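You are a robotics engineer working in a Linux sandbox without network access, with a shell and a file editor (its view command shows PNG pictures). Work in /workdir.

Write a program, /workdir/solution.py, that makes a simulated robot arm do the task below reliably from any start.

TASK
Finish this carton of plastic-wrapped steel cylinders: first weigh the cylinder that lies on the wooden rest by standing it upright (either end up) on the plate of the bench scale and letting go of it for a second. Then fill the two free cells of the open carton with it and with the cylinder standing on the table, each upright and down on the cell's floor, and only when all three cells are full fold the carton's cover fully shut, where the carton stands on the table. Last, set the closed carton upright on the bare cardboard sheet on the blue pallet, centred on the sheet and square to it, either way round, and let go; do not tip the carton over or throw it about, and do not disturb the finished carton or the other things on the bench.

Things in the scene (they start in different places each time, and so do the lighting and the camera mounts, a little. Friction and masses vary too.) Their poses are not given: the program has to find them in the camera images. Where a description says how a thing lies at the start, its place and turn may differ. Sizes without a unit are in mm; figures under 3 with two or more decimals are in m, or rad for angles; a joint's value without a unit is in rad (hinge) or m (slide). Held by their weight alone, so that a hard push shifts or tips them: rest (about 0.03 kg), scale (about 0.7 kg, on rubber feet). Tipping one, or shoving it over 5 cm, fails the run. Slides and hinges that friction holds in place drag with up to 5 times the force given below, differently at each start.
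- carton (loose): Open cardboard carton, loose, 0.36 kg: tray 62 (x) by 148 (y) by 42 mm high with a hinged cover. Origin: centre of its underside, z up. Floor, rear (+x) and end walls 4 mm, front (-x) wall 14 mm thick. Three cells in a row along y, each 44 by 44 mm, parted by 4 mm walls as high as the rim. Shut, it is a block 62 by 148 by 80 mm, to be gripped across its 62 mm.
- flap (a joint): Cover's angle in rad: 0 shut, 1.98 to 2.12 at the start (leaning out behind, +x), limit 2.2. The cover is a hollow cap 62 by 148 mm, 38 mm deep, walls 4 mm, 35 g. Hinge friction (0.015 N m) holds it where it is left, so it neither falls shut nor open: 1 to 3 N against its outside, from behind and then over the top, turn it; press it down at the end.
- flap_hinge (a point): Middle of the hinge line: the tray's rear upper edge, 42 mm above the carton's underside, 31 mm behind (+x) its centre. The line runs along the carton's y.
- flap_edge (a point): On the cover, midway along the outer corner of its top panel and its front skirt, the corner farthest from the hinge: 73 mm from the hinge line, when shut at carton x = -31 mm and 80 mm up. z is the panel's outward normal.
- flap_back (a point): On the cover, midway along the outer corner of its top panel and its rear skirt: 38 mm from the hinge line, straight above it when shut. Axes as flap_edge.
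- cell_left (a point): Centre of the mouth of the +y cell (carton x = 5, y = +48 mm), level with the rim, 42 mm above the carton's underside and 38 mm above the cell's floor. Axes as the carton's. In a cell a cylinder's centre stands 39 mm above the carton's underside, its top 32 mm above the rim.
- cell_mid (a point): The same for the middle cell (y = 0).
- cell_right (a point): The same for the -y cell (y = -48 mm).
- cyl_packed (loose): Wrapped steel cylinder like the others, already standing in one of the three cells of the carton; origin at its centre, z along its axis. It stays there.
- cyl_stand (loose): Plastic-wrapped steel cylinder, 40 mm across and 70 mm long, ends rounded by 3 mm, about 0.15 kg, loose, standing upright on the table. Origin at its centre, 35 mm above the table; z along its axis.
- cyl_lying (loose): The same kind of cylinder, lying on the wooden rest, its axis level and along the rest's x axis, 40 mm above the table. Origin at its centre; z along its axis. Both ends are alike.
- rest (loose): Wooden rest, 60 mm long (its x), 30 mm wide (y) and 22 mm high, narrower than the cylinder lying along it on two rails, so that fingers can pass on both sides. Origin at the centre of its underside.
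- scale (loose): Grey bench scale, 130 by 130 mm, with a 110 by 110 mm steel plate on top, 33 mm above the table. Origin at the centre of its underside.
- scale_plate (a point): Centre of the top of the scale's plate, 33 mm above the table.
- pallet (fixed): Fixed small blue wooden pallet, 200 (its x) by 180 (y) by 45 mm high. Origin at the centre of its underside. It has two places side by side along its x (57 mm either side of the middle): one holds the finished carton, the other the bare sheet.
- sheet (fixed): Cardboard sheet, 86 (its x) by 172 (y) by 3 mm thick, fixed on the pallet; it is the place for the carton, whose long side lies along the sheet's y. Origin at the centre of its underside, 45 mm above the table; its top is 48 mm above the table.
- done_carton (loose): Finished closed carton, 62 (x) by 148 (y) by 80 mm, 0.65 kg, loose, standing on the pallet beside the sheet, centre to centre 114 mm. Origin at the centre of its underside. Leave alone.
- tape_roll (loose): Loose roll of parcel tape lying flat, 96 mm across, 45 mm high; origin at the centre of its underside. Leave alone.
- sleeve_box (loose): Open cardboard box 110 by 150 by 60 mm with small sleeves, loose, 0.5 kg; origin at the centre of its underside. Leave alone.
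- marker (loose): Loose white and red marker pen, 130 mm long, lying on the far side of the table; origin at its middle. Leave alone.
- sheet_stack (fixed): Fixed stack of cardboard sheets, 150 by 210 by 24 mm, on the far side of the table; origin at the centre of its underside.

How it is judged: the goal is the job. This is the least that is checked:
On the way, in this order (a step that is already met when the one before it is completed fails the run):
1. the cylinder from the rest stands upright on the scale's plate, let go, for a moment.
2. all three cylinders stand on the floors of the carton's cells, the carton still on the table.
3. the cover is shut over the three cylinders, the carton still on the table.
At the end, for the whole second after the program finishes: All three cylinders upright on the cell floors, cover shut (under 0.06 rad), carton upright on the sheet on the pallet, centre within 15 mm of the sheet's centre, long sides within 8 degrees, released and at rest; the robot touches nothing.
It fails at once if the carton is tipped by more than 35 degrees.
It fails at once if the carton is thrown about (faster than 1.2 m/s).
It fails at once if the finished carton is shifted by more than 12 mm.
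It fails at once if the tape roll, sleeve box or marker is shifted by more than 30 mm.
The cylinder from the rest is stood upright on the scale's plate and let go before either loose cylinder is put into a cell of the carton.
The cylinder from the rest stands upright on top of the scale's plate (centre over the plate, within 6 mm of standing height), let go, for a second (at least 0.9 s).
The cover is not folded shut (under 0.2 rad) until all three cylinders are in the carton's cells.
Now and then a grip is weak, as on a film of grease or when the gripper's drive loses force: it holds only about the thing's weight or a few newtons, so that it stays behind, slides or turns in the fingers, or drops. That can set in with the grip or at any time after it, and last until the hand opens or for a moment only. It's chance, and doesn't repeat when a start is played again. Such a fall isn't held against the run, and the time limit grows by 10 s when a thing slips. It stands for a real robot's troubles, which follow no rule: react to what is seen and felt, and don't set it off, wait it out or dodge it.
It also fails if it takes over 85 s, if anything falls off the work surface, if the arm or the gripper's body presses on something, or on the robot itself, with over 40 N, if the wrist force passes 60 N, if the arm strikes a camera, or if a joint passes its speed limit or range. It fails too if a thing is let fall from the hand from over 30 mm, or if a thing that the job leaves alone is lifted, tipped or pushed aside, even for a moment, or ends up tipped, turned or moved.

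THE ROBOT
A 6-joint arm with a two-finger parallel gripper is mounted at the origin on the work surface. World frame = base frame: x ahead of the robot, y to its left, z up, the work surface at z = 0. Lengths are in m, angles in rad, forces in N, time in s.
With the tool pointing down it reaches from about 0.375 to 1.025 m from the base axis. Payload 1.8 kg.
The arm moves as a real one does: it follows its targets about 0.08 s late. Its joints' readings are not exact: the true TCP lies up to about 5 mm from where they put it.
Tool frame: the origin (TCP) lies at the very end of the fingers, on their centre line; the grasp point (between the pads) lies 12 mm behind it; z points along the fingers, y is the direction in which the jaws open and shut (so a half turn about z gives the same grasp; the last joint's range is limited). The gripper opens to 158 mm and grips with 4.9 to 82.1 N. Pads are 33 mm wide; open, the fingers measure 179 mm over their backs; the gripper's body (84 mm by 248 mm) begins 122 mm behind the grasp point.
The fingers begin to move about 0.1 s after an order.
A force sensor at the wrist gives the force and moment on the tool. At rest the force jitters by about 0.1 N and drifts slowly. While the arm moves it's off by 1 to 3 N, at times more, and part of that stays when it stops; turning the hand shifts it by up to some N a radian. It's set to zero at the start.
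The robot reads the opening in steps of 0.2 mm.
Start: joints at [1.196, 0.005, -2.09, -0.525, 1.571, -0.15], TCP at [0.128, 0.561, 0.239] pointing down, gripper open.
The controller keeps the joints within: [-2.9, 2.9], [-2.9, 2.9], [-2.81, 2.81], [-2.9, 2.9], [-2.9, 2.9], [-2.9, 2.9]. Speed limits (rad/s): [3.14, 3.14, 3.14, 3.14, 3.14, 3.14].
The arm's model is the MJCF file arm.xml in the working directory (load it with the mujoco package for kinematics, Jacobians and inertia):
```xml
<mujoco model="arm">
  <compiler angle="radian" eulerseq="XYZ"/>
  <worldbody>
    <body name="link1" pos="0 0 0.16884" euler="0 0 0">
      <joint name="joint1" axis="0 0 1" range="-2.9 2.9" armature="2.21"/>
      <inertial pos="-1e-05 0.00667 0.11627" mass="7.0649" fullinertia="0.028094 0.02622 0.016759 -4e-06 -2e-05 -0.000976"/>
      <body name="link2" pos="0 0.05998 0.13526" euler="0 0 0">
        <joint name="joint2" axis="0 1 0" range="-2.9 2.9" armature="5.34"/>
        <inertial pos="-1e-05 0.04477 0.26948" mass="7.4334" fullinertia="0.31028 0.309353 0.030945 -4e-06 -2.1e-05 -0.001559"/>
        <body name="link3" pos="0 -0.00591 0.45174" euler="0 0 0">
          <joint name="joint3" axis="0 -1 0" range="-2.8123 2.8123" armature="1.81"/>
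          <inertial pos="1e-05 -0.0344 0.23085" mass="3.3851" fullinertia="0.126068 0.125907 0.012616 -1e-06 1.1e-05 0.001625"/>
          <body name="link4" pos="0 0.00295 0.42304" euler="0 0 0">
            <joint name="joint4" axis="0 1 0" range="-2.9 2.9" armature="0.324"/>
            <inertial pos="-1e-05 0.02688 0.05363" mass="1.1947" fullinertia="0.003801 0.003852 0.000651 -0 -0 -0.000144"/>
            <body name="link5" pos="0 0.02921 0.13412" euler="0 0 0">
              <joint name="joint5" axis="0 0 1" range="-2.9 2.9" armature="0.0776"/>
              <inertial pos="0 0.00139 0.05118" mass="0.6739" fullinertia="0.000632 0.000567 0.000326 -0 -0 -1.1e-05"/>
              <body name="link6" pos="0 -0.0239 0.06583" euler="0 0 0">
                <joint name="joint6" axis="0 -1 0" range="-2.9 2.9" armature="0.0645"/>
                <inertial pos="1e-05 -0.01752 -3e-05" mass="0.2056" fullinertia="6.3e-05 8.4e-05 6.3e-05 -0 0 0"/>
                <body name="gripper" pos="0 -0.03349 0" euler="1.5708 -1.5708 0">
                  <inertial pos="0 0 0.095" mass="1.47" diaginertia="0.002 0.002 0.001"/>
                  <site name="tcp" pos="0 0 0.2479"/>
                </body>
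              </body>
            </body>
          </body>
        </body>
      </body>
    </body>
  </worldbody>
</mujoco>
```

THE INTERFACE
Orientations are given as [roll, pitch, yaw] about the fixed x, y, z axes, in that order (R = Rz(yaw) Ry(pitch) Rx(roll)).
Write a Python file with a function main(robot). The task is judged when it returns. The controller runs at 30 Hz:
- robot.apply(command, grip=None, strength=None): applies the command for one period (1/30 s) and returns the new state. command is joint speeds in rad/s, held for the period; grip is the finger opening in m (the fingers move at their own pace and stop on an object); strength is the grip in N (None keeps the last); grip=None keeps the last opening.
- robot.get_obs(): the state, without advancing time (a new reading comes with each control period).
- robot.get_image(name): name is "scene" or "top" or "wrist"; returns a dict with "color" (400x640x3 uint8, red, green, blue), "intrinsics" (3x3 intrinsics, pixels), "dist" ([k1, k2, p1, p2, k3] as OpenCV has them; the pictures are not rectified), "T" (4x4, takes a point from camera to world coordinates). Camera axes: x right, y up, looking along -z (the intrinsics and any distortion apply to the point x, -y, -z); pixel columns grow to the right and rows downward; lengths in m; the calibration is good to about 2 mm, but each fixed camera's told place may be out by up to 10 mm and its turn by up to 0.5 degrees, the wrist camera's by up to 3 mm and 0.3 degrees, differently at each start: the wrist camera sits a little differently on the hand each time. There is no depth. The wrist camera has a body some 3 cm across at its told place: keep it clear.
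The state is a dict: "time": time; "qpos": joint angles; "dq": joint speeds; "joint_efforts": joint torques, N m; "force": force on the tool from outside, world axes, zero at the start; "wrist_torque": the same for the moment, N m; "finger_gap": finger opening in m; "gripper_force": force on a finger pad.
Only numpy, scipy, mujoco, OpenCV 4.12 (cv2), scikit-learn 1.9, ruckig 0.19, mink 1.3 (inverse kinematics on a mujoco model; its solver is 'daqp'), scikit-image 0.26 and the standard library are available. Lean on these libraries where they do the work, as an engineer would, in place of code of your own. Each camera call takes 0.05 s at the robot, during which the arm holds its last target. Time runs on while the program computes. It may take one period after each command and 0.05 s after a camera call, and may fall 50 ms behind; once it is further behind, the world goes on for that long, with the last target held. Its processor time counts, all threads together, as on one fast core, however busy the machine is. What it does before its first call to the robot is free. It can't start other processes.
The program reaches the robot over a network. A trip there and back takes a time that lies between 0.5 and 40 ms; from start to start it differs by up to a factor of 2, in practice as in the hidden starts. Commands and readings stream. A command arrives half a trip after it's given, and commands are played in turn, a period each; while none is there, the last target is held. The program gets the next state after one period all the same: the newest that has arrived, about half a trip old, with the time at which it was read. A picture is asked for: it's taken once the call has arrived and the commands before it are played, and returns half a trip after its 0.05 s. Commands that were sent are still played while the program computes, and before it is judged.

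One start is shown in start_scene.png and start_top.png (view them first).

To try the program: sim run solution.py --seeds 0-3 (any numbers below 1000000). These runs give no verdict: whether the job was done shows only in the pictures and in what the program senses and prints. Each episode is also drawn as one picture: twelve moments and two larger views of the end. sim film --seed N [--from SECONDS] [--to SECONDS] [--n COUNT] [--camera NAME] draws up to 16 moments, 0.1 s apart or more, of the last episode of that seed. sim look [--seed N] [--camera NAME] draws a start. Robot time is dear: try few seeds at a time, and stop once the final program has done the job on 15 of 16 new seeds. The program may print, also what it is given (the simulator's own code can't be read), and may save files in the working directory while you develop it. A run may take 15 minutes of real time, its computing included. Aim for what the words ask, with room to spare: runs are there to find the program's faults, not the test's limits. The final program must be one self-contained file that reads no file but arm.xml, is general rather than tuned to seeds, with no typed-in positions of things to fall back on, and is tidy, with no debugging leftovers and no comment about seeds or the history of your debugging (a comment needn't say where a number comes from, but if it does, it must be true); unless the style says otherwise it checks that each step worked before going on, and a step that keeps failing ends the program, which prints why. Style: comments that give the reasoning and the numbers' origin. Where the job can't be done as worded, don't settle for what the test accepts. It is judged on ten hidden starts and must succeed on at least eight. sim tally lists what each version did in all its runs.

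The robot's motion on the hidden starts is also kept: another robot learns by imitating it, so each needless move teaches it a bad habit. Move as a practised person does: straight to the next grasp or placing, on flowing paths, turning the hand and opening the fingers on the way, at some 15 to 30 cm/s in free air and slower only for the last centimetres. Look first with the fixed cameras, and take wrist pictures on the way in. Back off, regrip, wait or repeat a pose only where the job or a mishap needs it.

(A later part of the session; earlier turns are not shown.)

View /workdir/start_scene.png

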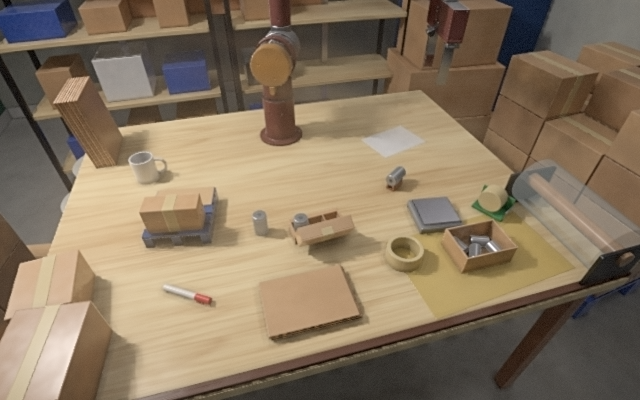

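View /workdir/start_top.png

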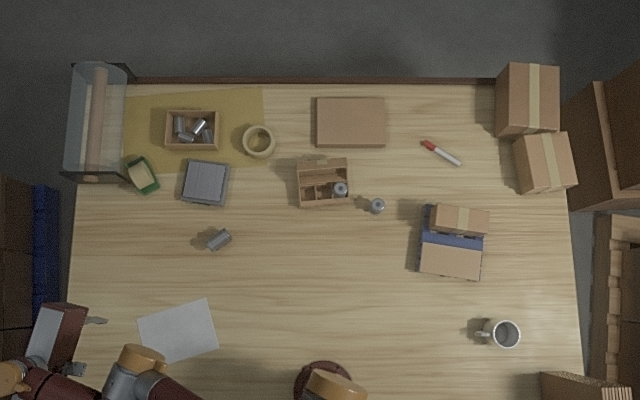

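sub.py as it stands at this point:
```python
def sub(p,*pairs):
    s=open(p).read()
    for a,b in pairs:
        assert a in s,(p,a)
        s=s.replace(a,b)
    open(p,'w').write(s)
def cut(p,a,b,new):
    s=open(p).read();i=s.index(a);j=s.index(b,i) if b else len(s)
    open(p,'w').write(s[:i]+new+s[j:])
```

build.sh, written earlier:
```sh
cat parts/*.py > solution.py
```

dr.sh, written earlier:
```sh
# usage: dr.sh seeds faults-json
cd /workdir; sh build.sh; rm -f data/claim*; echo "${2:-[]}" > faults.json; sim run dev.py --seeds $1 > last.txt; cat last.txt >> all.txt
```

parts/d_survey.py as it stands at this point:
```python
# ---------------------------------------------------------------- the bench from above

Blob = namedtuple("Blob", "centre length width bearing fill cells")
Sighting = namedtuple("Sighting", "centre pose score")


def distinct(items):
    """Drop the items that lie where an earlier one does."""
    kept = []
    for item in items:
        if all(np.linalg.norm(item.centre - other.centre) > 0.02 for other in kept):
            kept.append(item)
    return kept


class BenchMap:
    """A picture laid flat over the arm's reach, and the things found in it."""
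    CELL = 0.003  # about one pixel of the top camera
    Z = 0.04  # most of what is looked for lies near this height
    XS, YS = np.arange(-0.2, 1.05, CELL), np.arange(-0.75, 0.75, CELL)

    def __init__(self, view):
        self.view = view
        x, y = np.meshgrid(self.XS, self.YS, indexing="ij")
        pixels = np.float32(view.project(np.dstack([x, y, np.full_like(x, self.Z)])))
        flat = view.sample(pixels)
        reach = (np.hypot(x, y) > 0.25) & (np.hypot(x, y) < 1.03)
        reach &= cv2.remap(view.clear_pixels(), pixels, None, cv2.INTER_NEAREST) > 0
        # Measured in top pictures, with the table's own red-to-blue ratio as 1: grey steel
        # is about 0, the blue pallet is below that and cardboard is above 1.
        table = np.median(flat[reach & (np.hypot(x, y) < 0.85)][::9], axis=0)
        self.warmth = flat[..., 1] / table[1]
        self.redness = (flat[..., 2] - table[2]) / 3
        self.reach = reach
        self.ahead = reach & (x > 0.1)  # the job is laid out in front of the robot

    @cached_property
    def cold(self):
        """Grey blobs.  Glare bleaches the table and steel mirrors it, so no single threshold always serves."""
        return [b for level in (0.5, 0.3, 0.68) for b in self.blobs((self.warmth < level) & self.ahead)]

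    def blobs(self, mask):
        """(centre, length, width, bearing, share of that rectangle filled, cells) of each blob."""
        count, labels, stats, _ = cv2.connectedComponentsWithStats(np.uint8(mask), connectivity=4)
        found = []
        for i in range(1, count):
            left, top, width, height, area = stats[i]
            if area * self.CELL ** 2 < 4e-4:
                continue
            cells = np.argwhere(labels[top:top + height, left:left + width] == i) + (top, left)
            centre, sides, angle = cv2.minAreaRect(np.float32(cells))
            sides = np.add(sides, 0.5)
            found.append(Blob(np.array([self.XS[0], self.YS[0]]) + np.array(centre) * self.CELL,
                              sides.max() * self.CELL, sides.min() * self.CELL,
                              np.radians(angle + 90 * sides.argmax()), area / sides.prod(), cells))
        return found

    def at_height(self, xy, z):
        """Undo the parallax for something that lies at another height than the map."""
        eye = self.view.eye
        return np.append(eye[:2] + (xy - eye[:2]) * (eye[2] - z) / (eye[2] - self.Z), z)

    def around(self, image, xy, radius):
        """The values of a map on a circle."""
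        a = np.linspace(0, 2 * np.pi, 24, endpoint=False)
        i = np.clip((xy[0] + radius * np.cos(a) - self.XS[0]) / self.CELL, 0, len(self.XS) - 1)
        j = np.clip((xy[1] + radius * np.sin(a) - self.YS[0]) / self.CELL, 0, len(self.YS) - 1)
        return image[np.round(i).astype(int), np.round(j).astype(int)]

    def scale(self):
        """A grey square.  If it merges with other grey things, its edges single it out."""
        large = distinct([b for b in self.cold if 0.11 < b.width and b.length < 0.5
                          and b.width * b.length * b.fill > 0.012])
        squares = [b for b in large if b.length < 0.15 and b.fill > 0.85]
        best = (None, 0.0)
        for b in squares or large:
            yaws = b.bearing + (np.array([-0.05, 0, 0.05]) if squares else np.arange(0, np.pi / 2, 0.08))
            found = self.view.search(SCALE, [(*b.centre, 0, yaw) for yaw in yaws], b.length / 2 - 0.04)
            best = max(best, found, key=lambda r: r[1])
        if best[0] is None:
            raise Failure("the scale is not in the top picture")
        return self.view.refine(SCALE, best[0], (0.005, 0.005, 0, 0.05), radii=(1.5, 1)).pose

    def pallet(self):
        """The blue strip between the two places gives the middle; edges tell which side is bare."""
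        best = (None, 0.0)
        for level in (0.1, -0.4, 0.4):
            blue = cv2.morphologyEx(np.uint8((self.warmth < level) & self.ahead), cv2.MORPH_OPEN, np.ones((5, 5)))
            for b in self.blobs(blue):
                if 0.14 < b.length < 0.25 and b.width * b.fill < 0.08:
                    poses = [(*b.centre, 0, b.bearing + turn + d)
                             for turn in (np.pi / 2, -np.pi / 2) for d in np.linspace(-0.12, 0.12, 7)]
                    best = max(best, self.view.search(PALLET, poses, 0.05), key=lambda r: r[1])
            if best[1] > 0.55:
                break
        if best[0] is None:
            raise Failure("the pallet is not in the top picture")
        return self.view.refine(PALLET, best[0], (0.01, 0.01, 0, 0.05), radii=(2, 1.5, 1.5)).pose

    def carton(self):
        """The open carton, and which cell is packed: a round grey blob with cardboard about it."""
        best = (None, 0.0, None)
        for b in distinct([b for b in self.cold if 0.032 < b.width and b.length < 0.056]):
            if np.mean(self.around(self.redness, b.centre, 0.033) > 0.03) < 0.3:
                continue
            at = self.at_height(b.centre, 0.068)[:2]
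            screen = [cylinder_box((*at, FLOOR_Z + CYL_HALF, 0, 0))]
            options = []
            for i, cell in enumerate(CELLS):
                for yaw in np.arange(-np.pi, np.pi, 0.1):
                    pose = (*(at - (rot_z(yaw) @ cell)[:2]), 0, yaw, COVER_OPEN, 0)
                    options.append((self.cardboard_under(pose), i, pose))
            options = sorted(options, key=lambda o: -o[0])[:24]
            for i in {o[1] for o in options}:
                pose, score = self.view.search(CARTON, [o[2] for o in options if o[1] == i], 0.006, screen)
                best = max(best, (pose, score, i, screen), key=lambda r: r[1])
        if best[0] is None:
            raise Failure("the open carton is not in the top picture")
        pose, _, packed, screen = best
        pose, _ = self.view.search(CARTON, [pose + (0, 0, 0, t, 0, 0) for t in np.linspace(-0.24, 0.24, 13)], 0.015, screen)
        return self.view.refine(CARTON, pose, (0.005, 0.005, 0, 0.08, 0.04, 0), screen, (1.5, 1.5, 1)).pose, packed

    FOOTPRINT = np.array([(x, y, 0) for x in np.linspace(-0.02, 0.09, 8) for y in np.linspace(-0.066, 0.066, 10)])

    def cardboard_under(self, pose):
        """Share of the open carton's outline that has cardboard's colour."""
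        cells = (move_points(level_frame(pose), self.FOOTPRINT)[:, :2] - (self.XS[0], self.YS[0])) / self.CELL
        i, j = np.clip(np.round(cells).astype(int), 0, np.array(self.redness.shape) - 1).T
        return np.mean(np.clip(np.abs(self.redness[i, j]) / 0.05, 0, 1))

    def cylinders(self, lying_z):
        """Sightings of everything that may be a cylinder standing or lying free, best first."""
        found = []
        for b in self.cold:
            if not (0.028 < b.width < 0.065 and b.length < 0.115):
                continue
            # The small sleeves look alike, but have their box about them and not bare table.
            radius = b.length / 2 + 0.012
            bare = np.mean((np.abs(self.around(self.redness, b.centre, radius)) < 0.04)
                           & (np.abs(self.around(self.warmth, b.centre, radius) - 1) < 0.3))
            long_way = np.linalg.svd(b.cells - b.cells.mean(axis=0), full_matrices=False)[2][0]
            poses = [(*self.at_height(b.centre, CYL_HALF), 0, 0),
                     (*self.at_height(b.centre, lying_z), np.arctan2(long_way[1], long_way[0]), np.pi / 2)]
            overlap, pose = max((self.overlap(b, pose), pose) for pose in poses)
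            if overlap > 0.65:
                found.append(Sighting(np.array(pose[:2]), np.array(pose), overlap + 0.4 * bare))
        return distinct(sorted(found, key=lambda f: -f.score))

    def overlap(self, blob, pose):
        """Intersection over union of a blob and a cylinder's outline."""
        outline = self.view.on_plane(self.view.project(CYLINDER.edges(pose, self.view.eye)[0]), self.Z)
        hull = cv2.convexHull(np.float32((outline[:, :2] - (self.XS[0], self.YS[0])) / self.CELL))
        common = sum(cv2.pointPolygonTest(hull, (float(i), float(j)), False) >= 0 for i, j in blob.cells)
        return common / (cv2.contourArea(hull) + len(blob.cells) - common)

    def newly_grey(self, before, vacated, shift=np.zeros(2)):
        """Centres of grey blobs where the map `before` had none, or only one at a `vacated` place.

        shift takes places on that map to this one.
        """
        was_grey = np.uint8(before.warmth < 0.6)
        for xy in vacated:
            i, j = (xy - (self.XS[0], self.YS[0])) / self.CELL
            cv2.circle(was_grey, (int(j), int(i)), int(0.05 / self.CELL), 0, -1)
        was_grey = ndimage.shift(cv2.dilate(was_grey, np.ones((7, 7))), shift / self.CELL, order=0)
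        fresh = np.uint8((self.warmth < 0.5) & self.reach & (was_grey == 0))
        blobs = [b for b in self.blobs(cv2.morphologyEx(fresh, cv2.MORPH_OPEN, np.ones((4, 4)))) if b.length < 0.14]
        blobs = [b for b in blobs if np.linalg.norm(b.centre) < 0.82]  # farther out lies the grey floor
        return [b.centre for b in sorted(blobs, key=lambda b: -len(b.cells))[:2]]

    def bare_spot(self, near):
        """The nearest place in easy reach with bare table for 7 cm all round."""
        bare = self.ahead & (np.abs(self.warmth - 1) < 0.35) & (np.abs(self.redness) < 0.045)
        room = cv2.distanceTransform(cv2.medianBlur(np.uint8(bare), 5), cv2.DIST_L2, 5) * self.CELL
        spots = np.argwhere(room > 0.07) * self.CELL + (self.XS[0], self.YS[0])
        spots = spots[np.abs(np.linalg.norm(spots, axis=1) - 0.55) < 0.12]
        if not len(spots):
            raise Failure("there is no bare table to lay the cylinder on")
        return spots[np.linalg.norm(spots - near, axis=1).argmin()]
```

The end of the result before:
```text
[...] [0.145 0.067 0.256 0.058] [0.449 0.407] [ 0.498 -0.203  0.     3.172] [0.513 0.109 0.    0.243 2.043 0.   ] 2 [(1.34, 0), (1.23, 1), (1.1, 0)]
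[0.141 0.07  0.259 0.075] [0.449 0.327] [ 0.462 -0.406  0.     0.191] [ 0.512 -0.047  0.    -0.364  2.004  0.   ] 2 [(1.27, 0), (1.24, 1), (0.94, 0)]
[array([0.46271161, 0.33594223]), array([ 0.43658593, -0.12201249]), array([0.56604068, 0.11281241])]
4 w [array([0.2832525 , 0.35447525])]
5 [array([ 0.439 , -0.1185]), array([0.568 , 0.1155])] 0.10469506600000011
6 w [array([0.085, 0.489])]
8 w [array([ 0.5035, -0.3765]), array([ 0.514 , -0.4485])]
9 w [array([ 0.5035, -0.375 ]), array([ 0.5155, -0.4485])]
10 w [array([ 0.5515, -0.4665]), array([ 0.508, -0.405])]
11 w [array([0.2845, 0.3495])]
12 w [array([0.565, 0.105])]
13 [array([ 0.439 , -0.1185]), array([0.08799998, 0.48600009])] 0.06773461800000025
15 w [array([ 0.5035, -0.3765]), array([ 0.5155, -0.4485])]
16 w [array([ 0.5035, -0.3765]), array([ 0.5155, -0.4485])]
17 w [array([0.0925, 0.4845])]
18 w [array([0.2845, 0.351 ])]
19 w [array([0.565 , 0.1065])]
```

```bash
cd /workdir && python - <<'E'
from sub import sub
sub('parts/d_survey.py',("key=lambda b: -len(b.cells))[:2]]","key=lambda b: -len(b.cells))[:3]]"),
("fresh = np.uint8((self.warmth < 0.5) & self.reach","fresh = np.uint8((np.abs(self.warmth) < 0.5) & self.reach"))
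E
sh build.sh; python tmock.py data/run_1799218688.35.pkl | cut -c1-200; sh dr.sh 14 '[[1,1.1,"drop"]]'; cat last.txt;  sh dr.sh 18-20 '[[2,0.55,"drop"],[4,1.55,"drop"],[1,0.7,"blip",0.2]]'; grep -v "shut 0" last.txt
```

```text
pc -> Mishap the cylinder lay against something and was pulled clear [t=6.9 cpu 0.1]
ld -> Mishap the cylinder had turned in the fingers and was laid down [t=4.6 cpu 0.1]
fc -> Failure the cylinder is nowhere to be seen [t=6.9 cpu 1.2]
sc -> [array([0.42013985, 0.29570168, 0.03120938, 2.26820758, 1.50618558]), None, array([0.56611939, 0.20255357, 0.068     , 0.        , 0.        ]), array([0.56479465, 0.11496242, 0.07187691, 2.8585
fk -> None [t=4.5 cpu 0.7]
fk2 -> Failure the carton is not to be seen standing upright [t=4.5 cpu 2.3]
9.6 s: the cover did not come down on the tray
13.7 s: the grip on the carton gave way as it was lifted
15.5 s: the grip on the carton gave way as it was lifted
17.3 s: the grip on the carton gave way as it was lifted
19.1 s: the grip on the carton gave way as it was lifted
fin -> Failure no success in 5 tries at shutting the carton and setting it on the sheet [t=19.2 cpu 1.5]
9.6 s: the cylinder did not stay upright on the scale
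19.5 s: the cylinder did not stay upright on the scale
29.4 s: the cylinder did not stay upright on the scale
39.3 s: the cylinder did not stay upright on the scale
49.2 s: the cylinder did not stay upright on the scale
pk -> Failure no success in 5 tries at packing a cylinder [t=49.4 cpu 10.1]
seed 14: ran (38.17 s)
  peaks (forces smoothed over 0.04 s; joint_speed as a share of its limit): {'wrist_N': 20.16, 'joint_speed': 0.41}
  printed:
    FAULT [1, 1.1, 'drop']
    5.2 s: the grip on the cylinder gave way as it was lifted
      lower t=9.47 -1.6
      lower t=14.89 1.0
      lower t=21.70 -0.7
      lower t=25.36 -0.6
         shut 0.92
    28.1 s: the grip on the carton gave way as it was lifted
         shut 0.87
         shut 0.91
         shut 0.93
         shut 0.88
      lower t=35.67 0.7
         shut 0.89
    done: the carton is 2.3 mm and 0.2 degrees off the sheet's middle
    LOG data/run_1799219308.74.pkl
seed 14 drawn, picture: /workdir/pics/film_46_14.png
1 run
seed 18: ran (43.36 s, 0.53 s of it while the program computed)
  peaks (forces smoothed over 0.04 s; joint_speed as a share of its limit): {'wrist_N': 18.26, 'joint_speed': 0.42}
  printed:
    FAULT [4, 1.55, 'drop']
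      lower t=7.38 -0.3
      lower t=12.58 1.6
      lower t=18.27 1.0
      lower t=21.83 -0.2
    25.7 s: the carton slipped out of the fingers
      lower t=30.21 -2.3
      lower t=34.77 13.4
    35.8 s: the carton is not shut and square on the sheet
      lower t=40.87 1.7
    done: the carton is 1.5 mm and 0.9 degrees off the sheet's middle
    LOG data/run_1799219548.08.pkl
seed 19: ran (47.26 s, 0.13 s of it while the program computed)
  peaks (forces smoothed over 0.04 s; joint_speed as a share of its limit): {'wrist_N': 33.7, 'joint_speed': 0.46}
  printed:
    FAULT [2, 0.55, 'drop']
      lower t=7.59 2.0
    10.8 s: the cylinder slipped out of the fingers
    14.5 s: the fingers met something on the way to a grasp
    18.0 s: the cylinder lay against something and was pulled clear
      lower t=24.61 1.8
      lower t=30.16 2.8
      lower t=35.91 1.3
      lower t=39.41 1.1
      lower t=44.76 1.2
    done: the carton is 3.0 mm and 0.3 degrees off the sheet's middle
    LOG data/run_1799219542.24.pkl
seed 20: ran (35.99 s, 0.23 s of it while the program computed)
  peaks (forces smoothed over 0.04 s; joint_speed as a share of its limit): {'wrist_N': 13.07, 'joint_speed': 0.4}
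  printed:
    FAULT [1, 0.7, 'blip', 0.2]
    5.4 s: the cylinder slipped out of the fingers
      lower t=12.68 0.5
      lower t=17.82 1.7
      lower t=24.25 0.5
      lower t=27.81 0.2
      lower t=33.51 3.0
    done: the carton is 1.3 mm and 0.4 degrees off the sheet's middle
    LOG data/run_1799219495.49.pkl
seed 18 drawn, picture: /workdir/pics/film_49_18.png
seed 19 drawn, picture: /workdir/pics/film_49_19.png
seed 20 drawn, picture: /workdir/pics/film_49_20.png
3 run
```

```bash
cd /workdir && cat trace.py; python trace.py data/run_1799219308.74.pkl 4.1 5.3 2; python trace.py data/run_1799219308.74.pkl 26.8 28.3 2; sim film --seed 19 --from 10 --to 24 --n 16; sim film --seed 18 --from 25 --to 40 --n 16
```

```text
import pickle,glob,sys
from solution import *
np.set_printoptions(precision=1,suppress=True,linewidth=200,floatmode='fixed')
f=sys.argv[1] if sys.argv[1]!='-' else sorted(glob.glob('data/run*'))[-1]
L=pickle.load(open(f,'rb'));a,b=float(sys.argv[2]),float(sys.argv[3]);st=int(sys.argv[4]) if len(sys.argv)>4 else 1
m=mujoco.MjModel.from_xml_path('arm.xml');d=mujoco.MjData(m)
def fk(q):
  d.qpos[:]=q;mujoco.mj_kinematics(m,d);return d.site_xpos[0]*1000
q=L['states'][0][2]['qpos'].copy()
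for i,(c,g,o) in enumerate(L['states']):
  q+=c*DT
  if a<=o['time']<=b and i%st==0: print(f"{o['time']:.2f}",fk(o['qpos']),fk(q)-fk(o['qpos']),'F',o['force'],'M',o['wrist_torque']*100,f"gap {o['finger_gap']*1000:.1f} {g} gf {o['gripper_force']:.1f}")
4.12 [466.3 317.3  30.6] [-2.8 -3.1 -3.8] F [-0.1  0.3 -0.3] M [114.7  22.5   1.5] gap 49.6 0.0 gf 0.0
4.19 [466.3 317.5  30.6] [-2.8 -3.2 -3.8] F [ 0.1 -0.0 -0.6] M [117.6  27.4  -1.4] gap 39.7 0.0 gf 24.9
4.26 [466.3 317.5  30.6] [-2.9 -3.2 -3.7] F [-0.4  0.7 -0.0] M [114.0  29.3  -4.4] gap 39.7 0.0 gf 24.9
4.33 [466.3 317.4  30.6] [-2.9 -3.2 -2.0] F [0.1 0.4 0.2] M [116.1  26.4  -1.8] gap 39.7 0.0 gf 24.9
4.39 [466.3 317.4  30.6] [-2.6 -2.8  1.1] F [ 0.5  0.7 -0.3] M [120.8  24.3  -0.3] gap 40.1 0.0 gf 7.7
4.46 [466.1 317.1  31.4] [-2.0 -2.1  2.6] F [ 1.0  0.5 -1.7] M [128.9  18.0   8.2] gap 40.1 0.0 gf 3.8
4.53 [465.7 316.9  33.6] [-1.4 -1.7  1.6] F [-0.2  0.9 -1.2] M [151.4  37.1  -4.2] gap 39.7 0.0 gf 25.0
4.59 [465.6 316.5  35.4] [-1.2 -1.0 -1.1] F [ 0.0  0.4 -1.1] M [139.2  32.4  -3.1] gap 39.7 0.0 gf 25.0
4.66 [465.9 316.5  35.8] [-1.5 -0.8 -3.6] F [ 0.8  0.4 -1.3] M [140.1  22.5   6.4] gap 39.7 0.0 gf 25.0
4.72 [465.2 316.1  35.3] [-0.9 -0.3 -4.4] F [ 0.3 -0.5 -2.3] M [139.3  32.5  -2.7] gap 39.7 0.0 gf 25.0
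4.79 [465.3 316.5  35.2] [-1.0 -0.6 -5.9] F [-0.1  0.8 -1.4] M [143.5  30.7   0.1] gap 39.7 0.0 gf 25.0
4.86 [465.8 316.8  34.3] [-1.5 -0.8 -6.4] F [-0.0  0.7 -1.3] M [141.0  30.2  -0.2] gap 39.7 0.0 gf 25.0
4.92 [466.0 316.8  32.5] [-1.8 -0.7 -5.5] F [-0.6  1.3 -0.9] M [123.0  29.1  -3.4] gap 39.7 0.0 gf 25.0
4.99 [467.0 317.0  32.3] [-2.9 -0.8 -5.7] F [-2.9 -1.3  5.8] M [-25.4  51.0 -52.0] gap 39.7 0.0 gf 25.0
5.06 [468.1 317.4  32.3] [-4.3 -1.1 -6.0] F [-2.3 -1.4  8.2] M [-70.5  54.7 -63.6] gap 39.7 0.062 gf 25.0
5.12 [468.3 317.5  32.3] [-5.0 -1.2 -6.4] F [-3.0 -1.3  9.5] M [-91.7  54.3 -67.9] gap 39.7 0.062 gf 25.0
5.19 [466.8 318.5  30.5] [-3.9 -2.3 -4.8] F [ 0.4  1.0 -0.3] M [130.5  24.7   0.6] gap 47.9 0.062 gf 0.0
5.26 [465.8 317.8  29.5] [-3.1 -1.8 -3.7] F [-0.8 -0.5 -1.3] M [116.4  34.2  -9.5] gap 58.4 0.062 gf 0.0
26.85 [532.7 142.3  15.0] [-2.4 -4.1 -6.3] F [-0.8  0.2 -1.1] M [-2.9 -1.1  1.4] gap 82.0 0.082 gf 0.0
26.92 [533.4 141.6  13.0] [-2.8 -3.3 -4.8] F [-0.2 -0.1 -0.4] M [-5.1 -1.2  1.1] gap 82.0 0.0 gf 0.0
26.98 [534.0 141.1  12.5] [-3.3 -2.5 -4.2] F [-0.0  0.1 -0.6] M [-4.2 -1.7  0.7] gap 79.8 0.0 gf 0.0
27.05 [534.6 140.9  12.9] [-3.9 -1.8 -4.4] F [ 0.6 -0.2 -0.2] M [-6.1 -1.8 -0.4] gap 65.7 0.0 gf 0.0
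27.12 [534.7 140.9  13.0] [-4.2 -1.4 -4.5] F [ 1.5  0.8 -1.0] M [  4.1 -28.3  -0.8] gap 61.7 0.0 gf 45.0
27.18 [534.7 140.9  13.0] [-4.4 -1.0 -4.1] F [0.8 1.1 0.1] M [11.2 -4.9 -1.1] gap 61.7 0.0 gf 45.0
27.25 [534.7 140.9  13.0] [-4.5 -0.6 -2.0] F [ 1.2  1.4 -0.4] M [ 17.8 -11.6  -2.6] gap 61.7 0.0 gf 45.0
27.32 [534.6 140.6  13.5] [-4.1 -0.0  0.0] F [ 3.0  1.6 -2.4] M [ 21.9 -51.1   5.6] gap 61.9 0.0 gf 19.5
27.38 [534.4 140.5  15.5] [-3.6  0.6  0.0] F [ 3.6  1.6 -4.7] M [ 20.3 -50.9   0.5] gap 61.7 0.0 gf 45.2
27.45 [530.8 139.3  15.5] [0.3 2.4 1.2] F [-1.0 -0.5 -8.4] M [-16.5  18.4   1.0] gap 61.7 0.0 gf 45.0
27.52 [530.5 139.6  16.5] [ 1.4  3.1 -0.6] F [-1.2  0.3 -8.2] M [-3.3 20.2 -2.5] gap 61.7 0.0 gf 45.0
27.58 [532.2 139.9  17.7] [ 0.3  3.6 -2.8] F [ 2.4  0.9 -6.8] M [  6.5 -38.9   0.6] gap 61.7 0.0 gf 45.0
27.65 [530.9 139.1  16.8] [ 1.8  5.2 -3.0] F [-0.8 -1.6 -8.1] M [-32.5  25.0  -1.1] gap 61.7 0.0 gf 45.0
27.72 [532.0 141.0  16.6] [ 1.1  4.3 -4.3] F [-0.7  0.1 -8.7] M [-4.6 11.2  0.5] gap 61.7 0.0 gf 45.0
27.78 [534.8 143.3  17.0] [-1.6  2.3 -6.0] F [-0.3  1.3 -7.2] M [ 6.1 -9.0  1.2] gap 61.7 0.0 gf 45.0
27.85 [535.9 144.1  15.9] [-3.2  1.3 -6.0] F [ 0.6  0.7 -7.7] M [ -0.9 -12.5   1.2] gap 61.7 0.0 gf 45.0
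27.92 [536.1 144.2  15.4] [-1.1  4.2 -2.4] F [-10.2  -1.0  14.1] M [-74.6 360.0  -5.3] gap 61.7 0.0 gf 45.1
27.98 [537.0 144.9  15.5] [-2.1  3.4 -2.4] F [-3.6 -3.9 -2.3] M [-86.9 106.8  14.7] gap 61.7 0.08399999999999999 gf 45.0
28.05 [539.1 149.2  16.7] [-4.9 -1.6 -4.0] F [ 1.7  2.4 -7.7] M [49.8 -9.4 -0.1] gap 61.7 0.08399999999999999 gf 45.0
28.12 [541.1 148.7  18.3] [-8.0 -2.5 -6.1] F [0.9 0.8 1.4] M [ 6.9 -3.6  1.2] gap 69.9 0.08399999999999999 gf 0.0
28.18 [540.0 147.9  17.2] [-8.4 -2.9 -6.0] F [ 0.7  0.5 -0.4] M [-9.5 -7.0  0.9] gap 80.5 0.08399999999999999 gf 0.0
28.25 [537.2 148.8  15.7] [-6.5 -4.9 -4.9] F [-1.1  2.4 -1.6] M [13.6 16.5  1.9] gap 83.1 0.08399999999999999 gf 0.0
picture: /workdir/pics/part_1_19.png
picture: /workdir/pics/part_2_18.png
```

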